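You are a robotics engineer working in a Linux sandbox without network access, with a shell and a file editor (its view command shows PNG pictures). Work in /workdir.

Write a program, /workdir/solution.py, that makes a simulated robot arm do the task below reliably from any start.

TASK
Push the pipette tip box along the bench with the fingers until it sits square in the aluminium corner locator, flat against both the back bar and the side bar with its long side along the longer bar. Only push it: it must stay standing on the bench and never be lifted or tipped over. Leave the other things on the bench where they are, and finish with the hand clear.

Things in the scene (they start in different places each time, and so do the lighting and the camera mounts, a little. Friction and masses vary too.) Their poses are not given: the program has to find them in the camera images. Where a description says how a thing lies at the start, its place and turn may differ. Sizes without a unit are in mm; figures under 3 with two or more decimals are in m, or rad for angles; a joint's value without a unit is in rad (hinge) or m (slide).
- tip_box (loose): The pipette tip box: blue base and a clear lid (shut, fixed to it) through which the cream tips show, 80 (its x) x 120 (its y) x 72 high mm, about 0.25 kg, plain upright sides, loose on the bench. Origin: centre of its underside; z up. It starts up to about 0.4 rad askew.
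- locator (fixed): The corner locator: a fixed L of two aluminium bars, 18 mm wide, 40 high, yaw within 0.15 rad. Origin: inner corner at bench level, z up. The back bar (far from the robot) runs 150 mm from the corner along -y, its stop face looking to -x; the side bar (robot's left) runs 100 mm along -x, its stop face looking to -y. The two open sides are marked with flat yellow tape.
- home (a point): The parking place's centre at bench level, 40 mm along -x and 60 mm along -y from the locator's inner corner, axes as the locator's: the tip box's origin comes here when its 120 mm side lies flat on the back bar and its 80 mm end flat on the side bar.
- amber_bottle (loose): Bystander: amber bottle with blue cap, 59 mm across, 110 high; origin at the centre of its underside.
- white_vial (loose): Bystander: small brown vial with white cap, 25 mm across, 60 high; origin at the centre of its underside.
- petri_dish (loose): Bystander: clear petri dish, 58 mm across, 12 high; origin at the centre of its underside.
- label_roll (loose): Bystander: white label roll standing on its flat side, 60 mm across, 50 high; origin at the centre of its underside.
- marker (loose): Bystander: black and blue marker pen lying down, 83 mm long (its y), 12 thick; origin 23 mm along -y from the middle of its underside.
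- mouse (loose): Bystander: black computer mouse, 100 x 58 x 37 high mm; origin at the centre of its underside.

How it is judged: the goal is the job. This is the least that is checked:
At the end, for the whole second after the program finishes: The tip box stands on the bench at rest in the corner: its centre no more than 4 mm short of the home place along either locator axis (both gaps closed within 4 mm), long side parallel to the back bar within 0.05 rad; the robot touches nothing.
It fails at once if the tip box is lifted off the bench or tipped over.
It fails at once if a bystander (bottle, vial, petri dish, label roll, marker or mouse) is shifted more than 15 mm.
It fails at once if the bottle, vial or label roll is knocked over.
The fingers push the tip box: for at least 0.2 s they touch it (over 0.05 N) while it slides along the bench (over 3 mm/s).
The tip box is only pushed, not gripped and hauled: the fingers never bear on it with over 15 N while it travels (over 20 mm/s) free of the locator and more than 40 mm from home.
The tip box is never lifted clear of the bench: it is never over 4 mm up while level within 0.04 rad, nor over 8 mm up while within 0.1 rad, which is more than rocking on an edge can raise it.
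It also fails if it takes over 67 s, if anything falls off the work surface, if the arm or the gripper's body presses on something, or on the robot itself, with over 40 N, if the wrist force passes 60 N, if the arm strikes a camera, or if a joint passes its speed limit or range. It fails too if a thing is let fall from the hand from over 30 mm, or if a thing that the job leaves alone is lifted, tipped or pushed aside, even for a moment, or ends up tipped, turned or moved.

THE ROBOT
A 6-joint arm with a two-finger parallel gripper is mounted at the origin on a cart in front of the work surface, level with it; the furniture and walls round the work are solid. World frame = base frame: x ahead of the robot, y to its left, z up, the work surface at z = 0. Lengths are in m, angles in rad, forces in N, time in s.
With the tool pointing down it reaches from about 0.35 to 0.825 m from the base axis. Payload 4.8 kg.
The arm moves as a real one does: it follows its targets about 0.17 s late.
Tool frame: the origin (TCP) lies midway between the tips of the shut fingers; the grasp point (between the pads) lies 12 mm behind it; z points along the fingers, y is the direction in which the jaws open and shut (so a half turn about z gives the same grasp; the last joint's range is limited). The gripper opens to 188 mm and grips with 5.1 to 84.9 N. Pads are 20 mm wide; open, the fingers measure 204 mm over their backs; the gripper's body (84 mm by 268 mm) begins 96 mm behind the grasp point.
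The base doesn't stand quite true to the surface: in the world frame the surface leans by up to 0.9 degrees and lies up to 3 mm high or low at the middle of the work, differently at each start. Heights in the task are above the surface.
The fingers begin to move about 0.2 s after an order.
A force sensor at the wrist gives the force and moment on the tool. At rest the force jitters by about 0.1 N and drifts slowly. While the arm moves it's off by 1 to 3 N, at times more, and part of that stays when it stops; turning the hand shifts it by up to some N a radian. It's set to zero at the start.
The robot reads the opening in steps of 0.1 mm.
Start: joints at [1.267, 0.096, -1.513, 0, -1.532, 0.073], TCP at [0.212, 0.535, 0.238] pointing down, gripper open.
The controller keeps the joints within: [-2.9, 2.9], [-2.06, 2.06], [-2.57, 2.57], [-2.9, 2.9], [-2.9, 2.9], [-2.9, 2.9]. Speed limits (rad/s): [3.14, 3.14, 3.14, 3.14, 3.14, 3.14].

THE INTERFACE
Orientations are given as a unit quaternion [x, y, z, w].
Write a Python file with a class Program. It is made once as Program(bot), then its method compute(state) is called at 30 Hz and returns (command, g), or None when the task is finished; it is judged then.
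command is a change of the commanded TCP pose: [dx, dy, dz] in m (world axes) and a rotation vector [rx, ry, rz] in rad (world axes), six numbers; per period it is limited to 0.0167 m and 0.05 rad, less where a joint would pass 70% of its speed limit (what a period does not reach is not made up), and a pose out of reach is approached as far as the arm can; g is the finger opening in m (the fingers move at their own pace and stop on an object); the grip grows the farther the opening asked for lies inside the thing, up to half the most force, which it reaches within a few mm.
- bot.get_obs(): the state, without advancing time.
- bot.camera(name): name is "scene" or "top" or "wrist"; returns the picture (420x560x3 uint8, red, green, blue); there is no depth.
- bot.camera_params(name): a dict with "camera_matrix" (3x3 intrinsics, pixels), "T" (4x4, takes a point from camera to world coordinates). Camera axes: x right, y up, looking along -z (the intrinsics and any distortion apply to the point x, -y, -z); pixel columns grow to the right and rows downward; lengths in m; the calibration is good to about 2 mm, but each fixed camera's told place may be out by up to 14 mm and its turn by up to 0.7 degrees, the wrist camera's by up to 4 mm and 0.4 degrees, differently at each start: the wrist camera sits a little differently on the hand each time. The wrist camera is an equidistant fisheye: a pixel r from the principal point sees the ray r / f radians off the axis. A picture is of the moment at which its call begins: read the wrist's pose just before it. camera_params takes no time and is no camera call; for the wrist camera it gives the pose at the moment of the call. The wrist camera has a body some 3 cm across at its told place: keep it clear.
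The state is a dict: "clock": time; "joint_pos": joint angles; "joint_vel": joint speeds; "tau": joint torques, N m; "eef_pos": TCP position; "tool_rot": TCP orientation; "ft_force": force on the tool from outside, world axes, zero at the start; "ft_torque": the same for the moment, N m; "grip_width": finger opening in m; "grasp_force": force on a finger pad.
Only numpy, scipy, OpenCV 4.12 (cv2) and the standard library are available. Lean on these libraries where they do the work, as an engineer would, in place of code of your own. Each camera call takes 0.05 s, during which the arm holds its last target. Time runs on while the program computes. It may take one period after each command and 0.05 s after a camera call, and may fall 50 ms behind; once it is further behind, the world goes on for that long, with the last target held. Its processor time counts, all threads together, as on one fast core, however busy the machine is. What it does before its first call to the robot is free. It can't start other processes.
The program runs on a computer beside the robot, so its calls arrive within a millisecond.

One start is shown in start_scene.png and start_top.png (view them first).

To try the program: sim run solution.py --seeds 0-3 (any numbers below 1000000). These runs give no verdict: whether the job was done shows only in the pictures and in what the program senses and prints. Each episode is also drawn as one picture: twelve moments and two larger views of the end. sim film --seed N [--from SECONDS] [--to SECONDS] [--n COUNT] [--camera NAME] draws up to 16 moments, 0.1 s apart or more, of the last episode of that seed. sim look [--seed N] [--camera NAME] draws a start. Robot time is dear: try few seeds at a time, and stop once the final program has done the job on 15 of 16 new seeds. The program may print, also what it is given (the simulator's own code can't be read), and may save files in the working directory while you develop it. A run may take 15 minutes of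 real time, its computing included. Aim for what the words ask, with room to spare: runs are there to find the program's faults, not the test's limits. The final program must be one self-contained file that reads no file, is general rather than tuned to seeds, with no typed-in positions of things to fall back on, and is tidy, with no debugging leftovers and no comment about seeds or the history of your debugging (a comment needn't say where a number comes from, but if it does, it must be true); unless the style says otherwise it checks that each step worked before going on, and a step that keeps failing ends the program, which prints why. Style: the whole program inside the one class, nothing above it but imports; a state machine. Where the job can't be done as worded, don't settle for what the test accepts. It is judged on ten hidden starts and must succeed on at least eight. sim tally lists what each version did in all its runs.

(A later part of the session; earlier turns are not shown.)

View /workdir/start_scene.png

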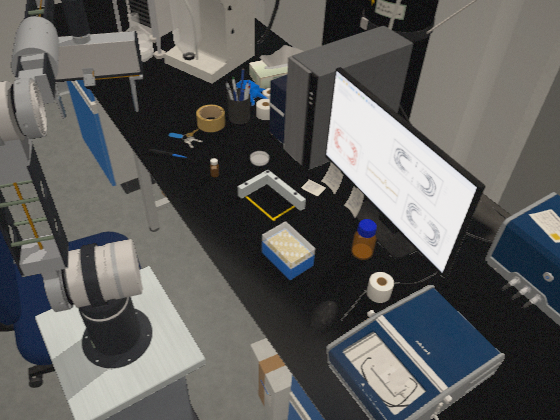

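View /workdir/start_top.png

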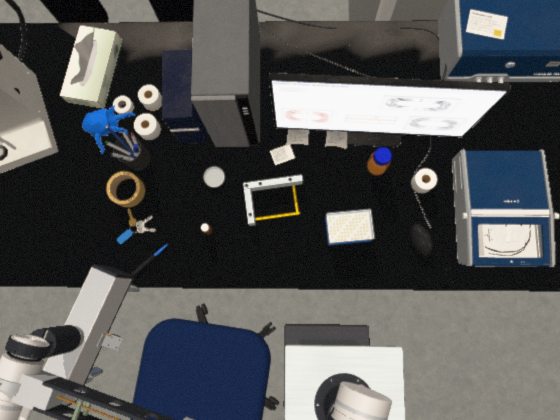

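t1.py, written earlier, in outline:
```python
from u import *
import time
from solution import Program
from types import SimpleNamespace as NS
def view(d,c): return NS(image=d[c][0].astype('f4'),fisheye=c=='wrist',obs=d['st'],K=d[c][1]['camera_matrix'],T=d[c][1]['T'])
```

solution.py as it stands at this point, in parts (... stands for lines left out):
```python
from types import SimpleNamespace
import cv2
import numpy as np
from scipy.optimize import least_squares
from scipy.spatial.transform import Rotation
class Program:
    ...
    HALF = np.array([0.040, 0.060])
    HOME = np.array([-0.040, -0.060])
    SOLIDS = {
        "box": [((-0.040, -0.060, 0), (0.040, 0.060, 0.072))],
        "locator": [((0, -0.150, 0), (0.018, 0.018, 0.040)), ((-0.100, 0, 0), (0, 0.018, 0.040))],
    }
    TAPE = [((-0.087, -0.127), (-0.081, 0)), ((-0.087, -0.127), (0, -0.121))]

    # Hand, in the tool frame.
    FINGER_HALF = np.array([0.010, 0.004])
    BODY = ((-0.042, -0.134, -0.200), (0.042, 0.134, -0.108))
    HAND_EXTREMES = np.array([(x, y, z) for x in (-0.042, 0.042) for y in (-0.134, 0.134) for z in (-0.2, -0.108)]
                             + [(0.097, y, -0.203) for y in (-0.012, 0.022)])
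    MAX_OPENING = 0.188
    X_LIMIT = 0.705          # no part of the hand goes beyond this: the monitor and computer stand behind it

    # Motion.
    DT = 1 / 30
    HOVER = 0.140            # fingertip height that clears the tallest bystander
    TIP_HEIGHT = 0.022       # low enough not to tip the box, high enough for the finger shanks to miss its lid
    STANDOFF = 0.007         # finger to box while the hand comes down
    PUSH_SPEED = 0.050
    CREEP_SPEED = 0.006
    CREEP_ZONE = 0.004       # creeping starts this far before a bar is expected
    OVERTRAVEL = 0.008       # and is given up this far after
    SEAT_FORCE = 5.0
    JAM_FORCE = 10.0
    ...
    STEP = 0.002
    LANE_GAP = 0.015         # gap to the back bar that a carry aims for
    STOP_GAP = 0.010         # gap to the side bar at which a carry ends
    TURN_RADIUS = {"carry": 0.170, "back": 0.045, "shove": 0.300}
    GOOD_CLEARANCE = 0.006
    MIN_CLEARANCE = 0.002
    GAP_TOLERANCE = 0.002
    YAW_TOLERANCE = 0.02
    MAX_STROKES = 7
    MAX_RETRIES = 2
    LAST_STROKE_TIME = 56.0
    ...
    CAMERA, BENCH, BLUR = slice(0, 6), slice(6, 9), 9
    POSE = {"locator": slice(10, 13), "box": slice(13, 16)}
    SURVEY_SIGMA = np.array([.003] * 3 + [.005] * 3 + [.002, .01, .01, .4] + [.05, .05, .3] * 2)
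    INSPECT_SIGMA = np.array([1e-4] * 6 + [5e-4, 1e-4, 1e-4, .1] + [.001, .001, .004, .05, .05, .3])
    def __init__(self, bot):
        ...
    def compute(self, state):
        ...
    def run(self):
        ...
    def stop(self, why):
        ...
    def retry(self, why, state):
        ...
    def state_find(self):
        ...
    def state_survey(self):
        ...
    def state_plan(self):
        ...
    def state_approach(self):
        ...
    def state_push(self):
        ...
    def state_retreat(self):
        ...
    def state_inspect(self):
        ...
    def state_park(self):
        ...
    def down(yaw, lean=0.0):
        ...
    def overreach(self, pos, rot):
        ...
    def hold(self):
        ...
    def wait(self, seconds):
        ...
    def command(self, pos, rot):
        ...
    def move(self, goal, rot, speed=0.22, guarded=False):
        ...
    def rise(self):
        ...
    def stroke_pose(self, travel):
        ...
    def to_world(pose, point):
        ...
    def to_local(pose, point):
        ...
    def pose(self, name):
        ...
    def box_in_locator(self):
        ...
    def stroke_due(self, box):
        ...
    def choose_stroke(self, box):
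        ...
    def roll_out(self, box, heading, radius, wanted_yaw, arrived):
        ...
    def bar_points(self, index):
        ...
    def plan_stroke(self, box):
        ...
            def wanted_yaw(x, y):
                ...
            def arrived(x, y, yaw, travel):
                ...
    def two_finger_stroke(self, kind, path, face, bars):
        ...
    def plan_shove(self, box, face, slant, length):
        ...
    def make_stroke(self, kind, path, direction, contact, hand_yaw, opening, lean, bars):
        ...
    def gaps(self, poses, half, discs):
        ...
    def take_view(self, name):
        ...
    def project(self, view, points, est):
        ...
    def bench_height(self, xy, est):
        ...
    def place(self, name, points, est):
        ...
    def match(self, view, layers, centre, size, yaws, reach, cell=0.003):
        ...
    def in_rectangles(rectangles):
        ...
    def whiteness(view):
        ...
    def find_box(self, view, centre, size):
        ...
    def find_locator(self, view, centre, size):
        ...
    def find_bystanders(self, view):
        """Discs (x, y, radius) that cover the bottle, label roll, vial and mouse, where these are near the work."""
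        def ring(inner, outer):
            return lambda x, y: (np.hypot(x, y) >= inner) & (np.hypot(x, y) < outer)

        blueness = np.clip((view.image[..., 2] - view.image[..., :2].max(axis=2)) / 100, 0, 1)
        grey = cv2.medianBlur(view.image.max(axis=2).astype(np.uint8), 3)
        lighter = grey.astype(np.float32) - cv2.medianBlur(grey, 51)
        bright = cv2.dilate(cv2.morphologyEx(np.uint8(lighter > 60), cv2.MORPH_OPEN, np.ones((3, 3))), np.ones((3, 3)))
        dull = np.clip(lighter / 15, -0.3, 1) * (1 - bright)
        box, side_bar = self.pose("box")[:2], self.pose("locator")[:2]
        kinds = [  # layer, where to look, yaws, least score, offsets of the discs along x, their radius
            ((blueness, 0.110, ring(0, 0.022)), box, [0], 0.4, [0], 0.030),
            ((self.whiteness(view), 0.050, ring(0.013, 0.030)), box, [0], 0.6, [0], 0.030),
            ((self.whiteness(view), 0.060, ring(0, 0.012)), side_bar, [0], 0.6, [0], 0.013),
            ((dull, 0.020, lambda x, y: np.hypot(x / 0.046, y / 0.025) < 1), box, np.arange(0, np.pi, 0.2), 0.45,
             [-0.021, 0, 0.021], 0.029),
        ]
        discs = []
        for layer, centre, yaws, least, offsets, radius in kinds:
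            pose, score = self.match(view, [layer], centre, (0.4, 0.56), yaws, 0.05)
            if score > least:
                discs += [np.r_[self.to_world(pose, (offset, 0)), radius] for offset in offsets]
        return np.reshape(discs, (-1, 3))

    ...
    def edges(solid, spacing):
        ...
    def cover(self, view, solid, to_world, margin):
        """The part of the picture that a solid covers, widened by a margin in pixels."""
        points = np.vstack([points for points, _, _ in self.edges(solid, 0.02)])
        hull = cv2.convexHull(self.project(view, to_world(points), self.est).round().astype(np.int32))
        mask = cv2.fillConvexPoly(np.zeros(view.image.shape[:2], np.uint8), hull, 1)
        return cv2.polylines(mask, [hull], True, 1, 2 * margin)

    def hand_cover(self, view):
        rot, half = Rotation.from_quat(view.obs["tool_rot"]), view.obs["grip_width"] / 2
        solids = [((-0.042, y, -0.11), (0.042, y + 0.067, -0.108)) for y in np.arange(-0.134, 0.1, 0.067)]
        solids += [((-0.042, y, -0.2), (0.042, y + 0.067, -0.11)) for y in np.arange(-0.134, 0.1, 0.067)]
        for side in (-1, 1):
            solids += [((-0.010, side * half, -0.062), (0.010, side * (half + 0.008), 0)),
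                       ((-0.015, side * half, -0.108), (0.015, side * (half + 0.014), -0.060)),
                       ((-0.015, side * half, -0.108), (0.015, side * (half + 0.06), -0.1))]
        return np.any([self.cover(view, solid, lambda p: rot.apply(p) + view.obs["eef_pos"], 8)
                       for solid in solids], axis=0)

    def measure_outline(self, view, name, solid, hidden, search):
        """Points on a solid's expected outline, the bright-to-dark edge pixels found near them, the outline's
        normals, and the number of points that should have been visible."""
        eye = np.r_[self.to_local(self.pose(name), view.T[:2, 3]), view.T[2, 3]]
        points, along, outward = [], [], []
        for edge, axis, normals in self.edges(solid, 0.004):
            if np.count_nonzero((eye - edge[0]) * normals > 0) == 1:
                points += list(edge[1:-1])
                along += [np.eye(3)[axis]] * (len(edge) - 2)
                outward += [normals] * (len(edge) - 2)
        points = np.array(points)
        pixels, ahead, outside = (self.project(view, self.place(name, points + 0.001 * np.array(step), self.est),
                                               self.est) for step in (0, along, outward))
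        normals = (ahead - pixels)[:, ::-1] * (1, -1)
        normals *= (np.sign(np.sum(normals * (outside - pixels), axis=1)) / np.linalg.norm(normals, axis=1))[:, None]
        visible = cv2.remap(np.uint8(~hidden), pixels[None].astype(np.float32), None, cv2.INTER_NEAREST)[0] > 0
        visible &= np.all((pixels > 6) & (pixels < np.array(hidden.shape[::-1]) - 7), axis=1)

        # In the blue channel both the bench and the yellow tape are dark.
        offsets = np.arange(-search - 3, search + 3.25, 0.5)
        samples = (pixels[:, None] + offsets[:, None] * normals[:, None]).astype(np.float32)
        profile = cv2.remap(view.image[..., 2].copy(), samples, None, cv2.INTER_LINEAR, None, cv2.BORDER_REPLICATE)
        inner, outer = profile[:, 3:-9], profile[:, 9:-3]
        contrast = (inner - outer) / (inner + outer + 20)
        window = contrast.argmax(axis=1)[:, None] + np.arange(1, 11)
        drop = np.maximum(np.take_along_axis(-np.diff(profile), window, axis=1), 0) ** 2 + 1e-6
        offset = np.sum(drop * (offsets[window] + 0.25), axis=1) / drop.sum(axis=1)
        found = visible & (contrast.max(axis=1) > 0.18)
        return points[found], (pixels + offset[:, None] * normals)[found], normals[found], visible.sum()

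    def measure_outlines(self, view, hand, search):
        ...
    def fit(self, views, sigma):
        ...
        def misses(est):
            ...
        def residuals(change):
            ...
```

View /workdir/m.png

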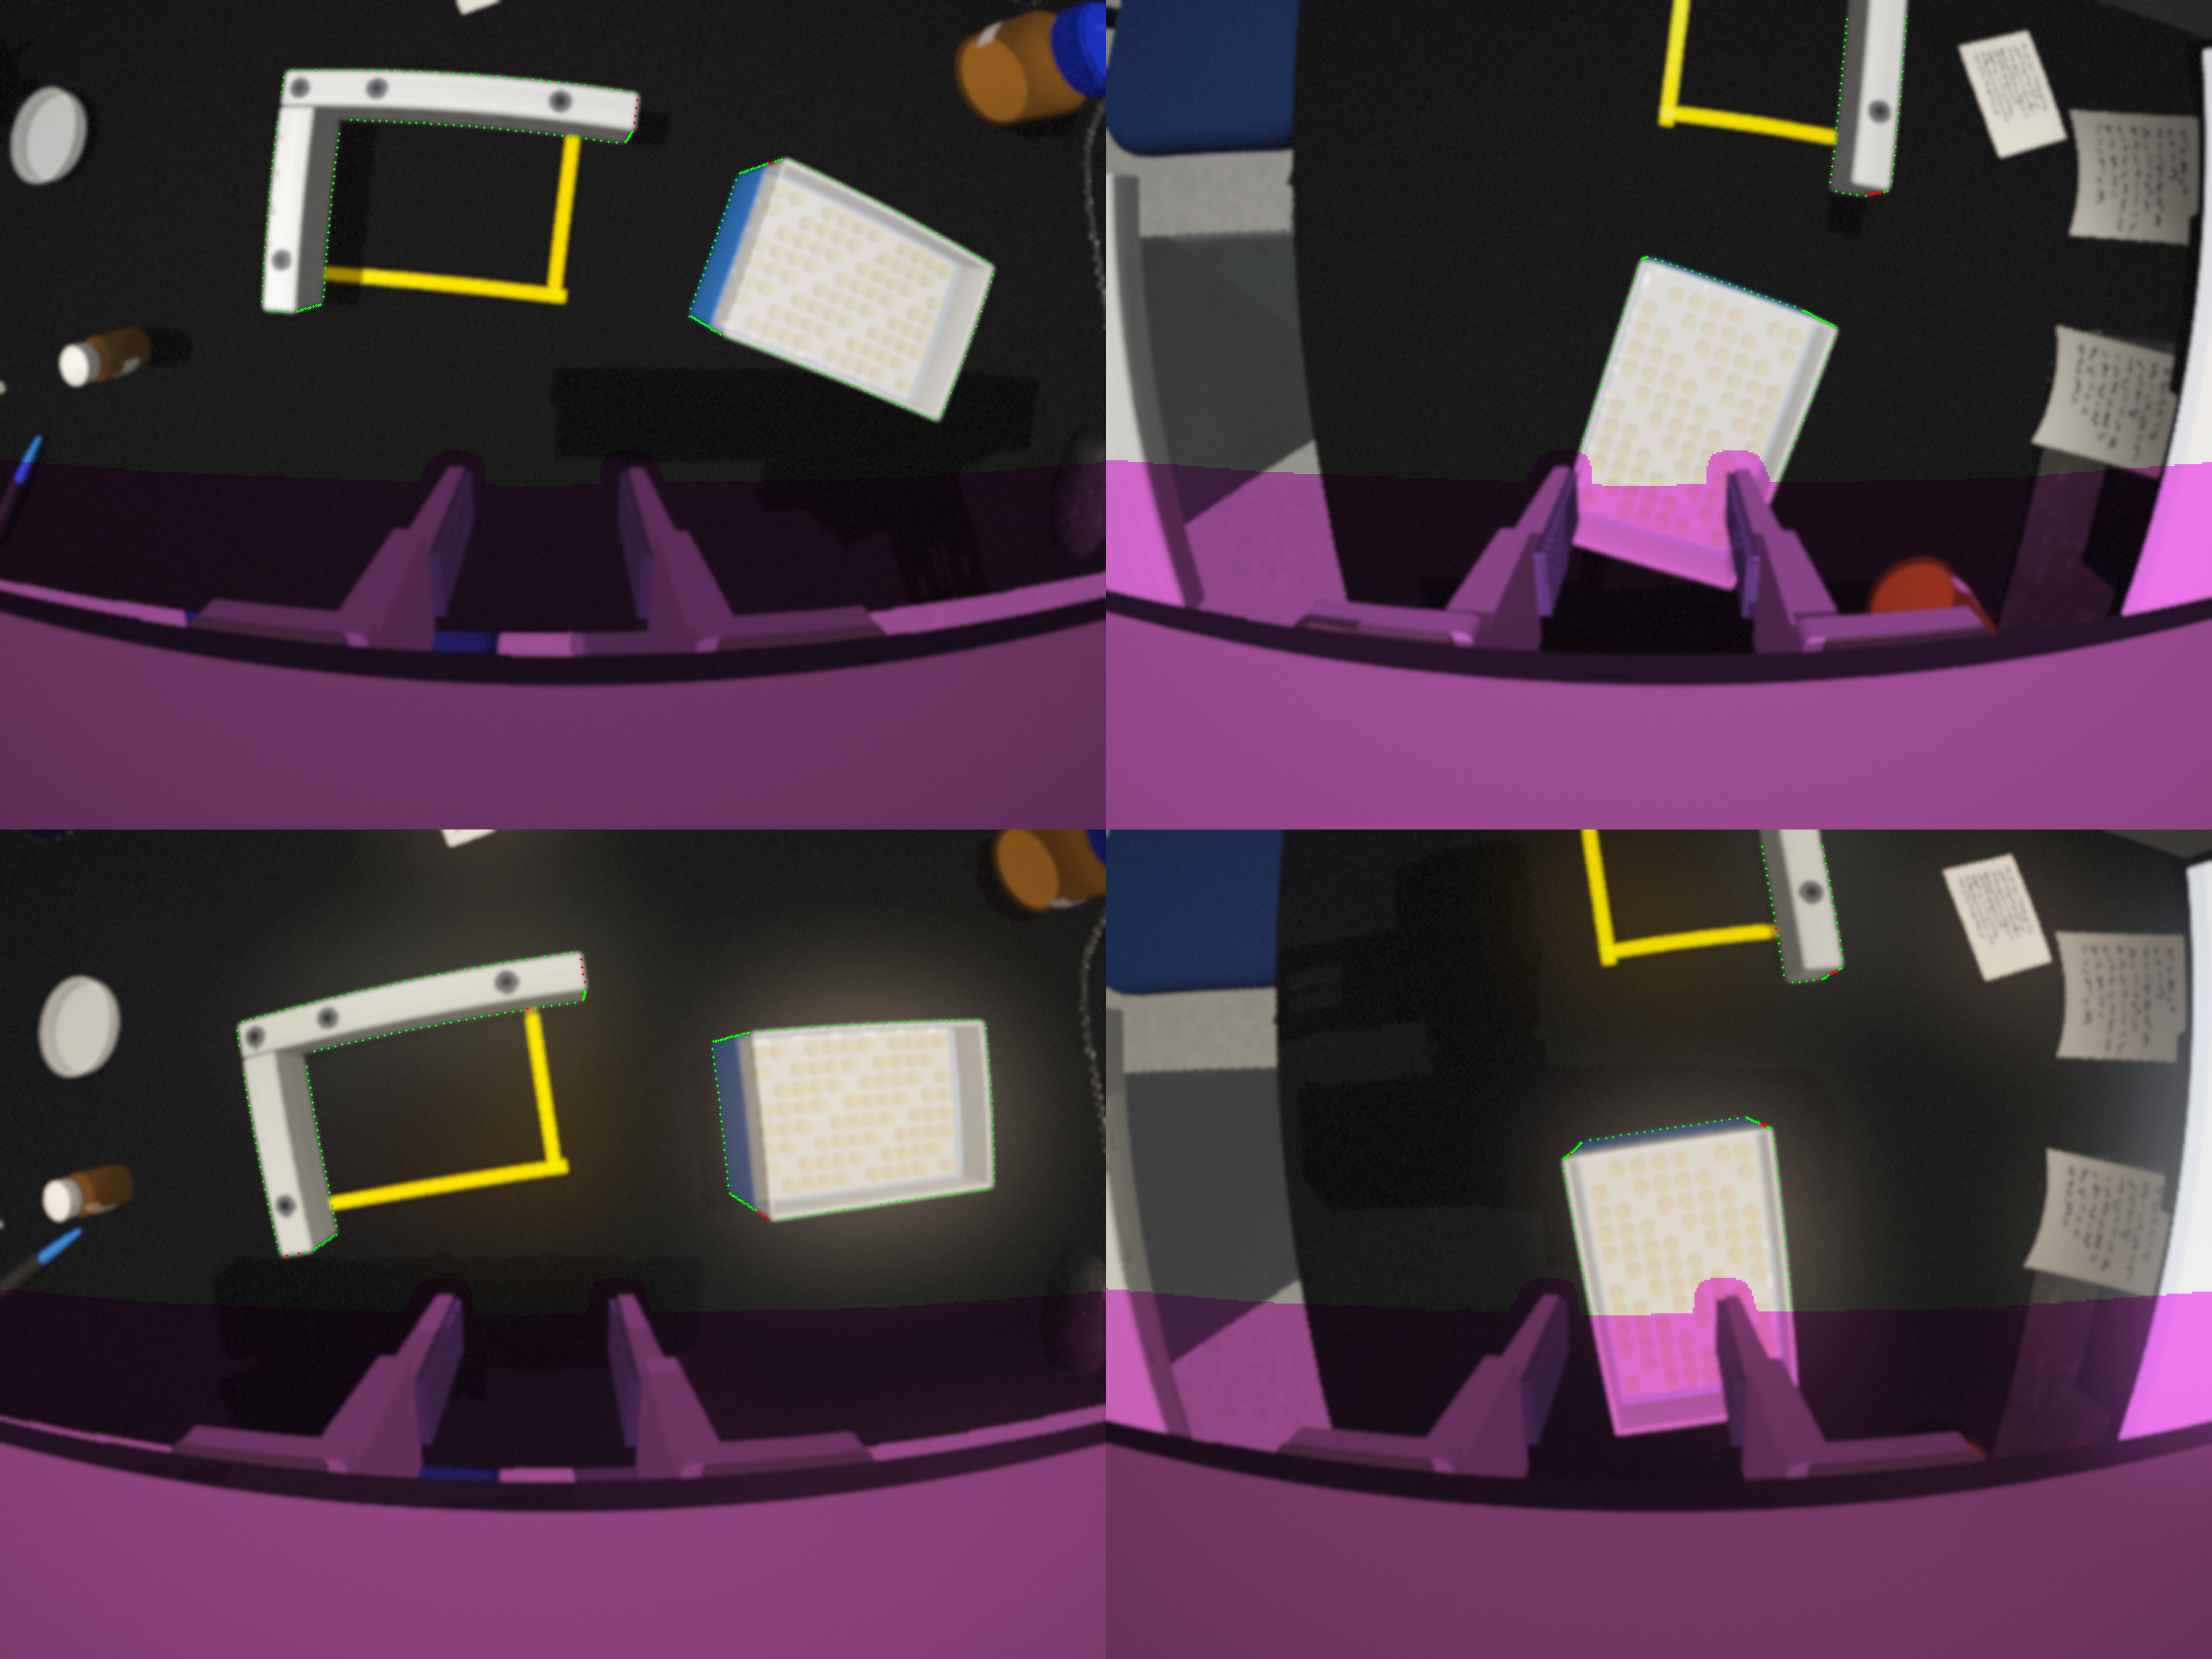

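```bash
cd /workdir; python3 - <<'E'
s=open('solution.py').read()
a=s.index("    def hand_cover"); b=s.index("    def measure_outline(")
s=s[:a]+'''    def hand_cover(self, view):
        """The part of a wrist picture that the gripper's body and fingers cover."""
        rot, half = Rotation.from_quat(view.obs["tool_rot"]), view.obs["grip_width"] / 2
        mask = np.zeros(view.image.shape[:2], bool)
        mask[int(view.K[1, 2] + self.BODY_IN_VIEW * view.K[1, 1]):] = True
        for side in (-1, 1):
            for solid in (((-0.010, side * half, -0.062), (0.010, side * (half + 0.008), 0)),
                          ((-0.015, side * half, -0.108), (0.015, side * (half + 0.014), -0.060))):
                mask |= self.cover(view, solid, lambda p: rot.apply(p) + view.obs["eef_pos"], 10) > 0
        return mask

'''+s[b:]
s=s.replace('''    BODY = ((-0.042, -0.134, -0.200), (0.042, 0.134, -0.108))
''','''    BODY_IN_VIEW = 0.26      # the gripper's body fills the wrist picture from this angle below its centre
''')
a=s.index("        box, side_bar = self.pose"); b=s.index("            if score > least")
s=s[:a]+'''        brownness = np.clip((view.image[..., 0] - view.image[..., 2]) / 50, 0, 1)
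        white = self.whiteness(view)
        box, corner = self.pose("box")[:2], self.pose("locator")[:2]
        kinds = [  # layers, where to look, yaws, least score, offsets of the discs along x, their radius
            ([(blueness, 0.110, ring(0, 0.022))], box, [0], 0.4, [0], 0.030),
            ([(white, 0.050, ring(0.013, 0.030)), (brownness, 0.050, ring(0, 0.011))], box, [0], 1.1, [0], 0.030),
            ([(white, 0.060, ring(0, 0.012))], corner, [0], 0.65, [0], 0.013),
            ([(dull, 0.020, lambda x, y: np.hypot(x / 0.046, y / 0.025) < 1)], box, np.arange(0, np.pi, 0.2), 0.45,
             [-0.021, 0, 0.021], 0.029),
        ]
        discs = []
        for layers, centre, yaws, least, offsets, radius in kinds:
            pose, score = self.match(view, layers, centre, (0.4, 0.56), yaws, 0.05)
'''+s[b:]
open('solution.py','w').write(s)
E
cat > t2.py <<'E'
from t1 import *
par=pickle.load(open('d/s0.pkl','rb'))['top'][1]
class Q(Program):
    def match(s,*a,**k):
        r=super().match(*a,**k); s.sc.append(r[1]); return r
o=[];SC=[]
for sd in range(10,106):
    v=NS(image=cv2.imread(f'L/{sd}.png')[...,::-1].astype('f4'),fisheye=False,K=par['camera_matrix'],T=par['T'])
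    P=Q(None);P.sc=[];l=P.find_locator(v,(.55,0),(.6,1));b=P.find_box(v,(.55,0),(.6,1));P.est[10:]=np.r_[l,b];P.work_centre=(l+b)[:2]/2
    P.bystanders=P.find_bystanders(v);SC.append(P.sc)
    g=ortho(v.image,par,0,x=(.76,.3),y=(.5,-.34),res=.003); g=(255*(g.clip(0,255)/255)**.6).astype('u1')[...,::-1].copy()
    px=lambda p:np.stack([(.5-p[...,1])/.003,(.76-p[...,0])/.003],-1).round().astype('i4')
    for d in P.bystanders: cv2.circle(g,tuple(px(d[:2])),int(d[2]/.003),(0,0,255))
    box=P.box_in_locator(); txt=[];t=time.process_time()
    for k in range(7):
        if P.stroke_due(box) is None: break
        s=P.choose_stroke(box)
        if s is None: txt.append('NONE %s %.3f'%(P.stroke_due(box),P.plan_stroke(box).clearance));break
        box=s.path[-1].copy()
        if s.seats: P.seated.add(s.kind); box[:2]=np.minimum(box[:2],P.HOME)
        txt.append(f'{s.kind}({s.travel[-1]*1e3:.0f},c{min(s.clearance,.099)*1e3:.0f},l{s.lean:.2f},y{box[2]:.2f})')
        cv2.polylines(g,[px(s.positions)],False,(255,255,0))
        if not s.seats: cv2.polylines(g,[px(P.to_world(l,P.to_world(box,P.HALF*np.array([[1,1],[1,-1],[-1,-1],[-1,1]]))))],True,(0,255,0))
    T=' '.join(txt)
    if 'shove' in T or 'NONE' in T or len(txt)!=3 or 'l0.4' in T: print(sd,T,'%.2f'%(time.process_time()-t))
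    cv2.putText(g,str(sd),(2,14),0,.5,(0,255,0)); o.append(g)
SC=np.array(SC)
for c in SC.T: print(np.sort(c).round(2)[::3])
for j in (0,1): cv2.imwrite(f'm{j+2}.png',np.vstack([np.hstack(o[i:i+6]) for i in range(48*j,48*j+48,6)]))
E
python3 t2.py
```

View /workdir/m2.png

View /workdir/m3.png

```text
14 carry(145,c36,l0.00,y-0.01) shove(27,c63,l0.00,y0.00) back(161,c24,l0.00,y0.00) side(45,c8,l0.40,y0.00) 0.02
16 carry(247,c99,l0.00,y-0.01) back(163,c14,l0.00,y0.00) side(25,c99,l0.40,y0.00) 0.01
20 carry(189,c43,l0.00,y-0.01) back(67,c99,l0.00,y0.00) side(25,c99,l0.40,y0.00) 0.01
27 shove(67,c52,l0.00,y-0.20) carry(211,c14,l0.00,y0.00) back(31,c99,l0.00,y0.00) side(23,c99,l0.00,y0.00) 0.24
29 shove(77,c23,l0.00,y0.00) carry(295,c14,l0.00,y0.00) back(31,c99,l0.00,y0.00) side(25,c99,l0.00,y0.00) 0.21
30 carry(137,c99,l0.00,y-0.01) back(125,c14,l0.00,y0.00) side(25,c99,l0.40,y0.00) 0.01
32 carry(239,c87,l0.00,y-0.01) back(153,c14,l0.00,y0.00) side(25,c99,l0.40,y0.00) 0.01
35 NONE carry -0.036 0.40
47 carry(213,c10,l0.40,y0.01) back(29,c99,l0.00,y0.00) side(25,c99,l0.00,y0.00) 0.01
48 shove(87,c44,l0.00,y0.00) carry(107,c19,l0.00,y-0.01) shove(27,c46,l0.00,y0.00) back(141,c21,l0.00,y0.00) side(45,c6,l0.16,y0.00) 0.66
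51 shove(47,c92,l0.00,y0.11) carry(143,c19,l0.00,y-0.01) shove(27,c42,l0.00,y0.00) back(139,c26,l0.00,y0.00) side(45,c8,l0.00,y0.00) 0.08
55 carry(201,c11,l0.00,y-0.01) shove(27,c35,l0.00,y0.00) back(129,c22,l0.00,y0.00) side(45,c5,l0.32,y0.00) 0.76
56 carry(97,c99,l0.00,y-0.00) back(155,c13,l0.00,y0.00) side(23,c99,l0.40,y0.00) 0.00
58 shove(97,c84,l0.00,y0.00) carry(209,c15,l0.00,y0.00) back(31,c99,l0.00,y0.00) side(23,c99,l0.00,y0.00) 0.32
65 shove(77,c41,l0.00,y-0.17) carry(131,c15,l0.40,y0.01) back(9,c99,l0.00,y0.00) side(25,c99,l0.00,y0.00) 0.33
69 carry(129,c99,l0.00,y-0.01) back(131,c14,l0.00,y0.00) side(25,c99,l0.40,y0.00) 0.01
75 back(191,c23,l0.00,y0.00) side(33,c99,l0.32,y0.00) 0.00
77 shove(47,c99,l0.00,y-0.03) carry(227,c21,l0.00,y-0.01) shove(27,c48,l0.00,y0.00) back(147,c21,l0.00,y0.00) side(45,c9,l0.40,y0.00) 0.11
86 carry(211,c53,l0.08,y-0.01) back(77,c99,l0.00,y0.00) NONE side -1.000 0.92
92 carry(55,c84,l0.00,y-0.01) back(107,c83,l0.00,y0.00) side(25,c71,l0.48,y0.00) 0.01
99 carry(197,c99,l0.00,y-0.01) back(151,c13,l0.00,y0.00) side(25,c99,l0.40,y0.00) 0.01
104 carry(277,c14,l0.32,y-0.01) back(33,c99,l0.00,y0.00) side(23,c99,l0.48,y0.00) 0.02
[1.09 1.17 1.31 1.32 1.34 1.41 1.43 1.45 1.49 1.5  1.52 1.53 1.55 1.56
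 1.57 1.57 1.58 1.59 1.6  1.6  1.61 1.62 1.64 1.65 1.66 1.67 1.67 1.68
 1.69 1.7  1.71 1.72]
[0.58 0.66 0.67 0.69 0.71 0.71 0.72 0.73 0.74 0.74 0.75 0.76 0.77 0.8
 0.8  0.82 0.83 0.83 0.83 0.83 0.83 0.83 0.84 0.84 0.84 0.84 0.84 0.85
 0.85 0.86 0.86 0.87]
[0.03 0.04 0.07 0.15 0.21 0.44 0.7  0.74 0.75 0.76 0.77 0.81 0.82 0.87
 0.89 0.9  0.93 0.94 0.94 0.94 0.95 0.95 0.95 0.96 0.96 0.96 0.96 0.96
 0.97 0.97 0.97 0.98]
[0.56 0.64 0.65 0.66 0.68 0.69 0.69 0.71 0.74 0.8  0.93 0.93 0.96 1.
 1.03 1.05 1.07 1.1  1.13 1.15 1.16 1.17 1.2  1.24 1.26 1.27 1.28 1.28
 1.31 1.36 1.38 1.4 ]
[0.6  0.68 0.69 0.75 0.76 0.77 0.77 0.78 0.78 0.78 0.79 0.79 0.8  0.8
 0.81 0.81 0.82 0.82 0.82 0.83 0.83 0.83 0.83 0.83 0.84 0.84 0.84 0.84
 0.84 0.85 0.85 0.85]
[0.24 0.38 0.62 0.64 0.66 0.68 0.72 0.73 0.75 0.77 0.78 0.79 0.8  0.82
 0.83 0.84 0.85 0.86 0.87 0.88 0.91 0.91 0.91 0.92 0.93 0.94 0.96 0.96
 0.97 0.97 0.98 0.98]
```

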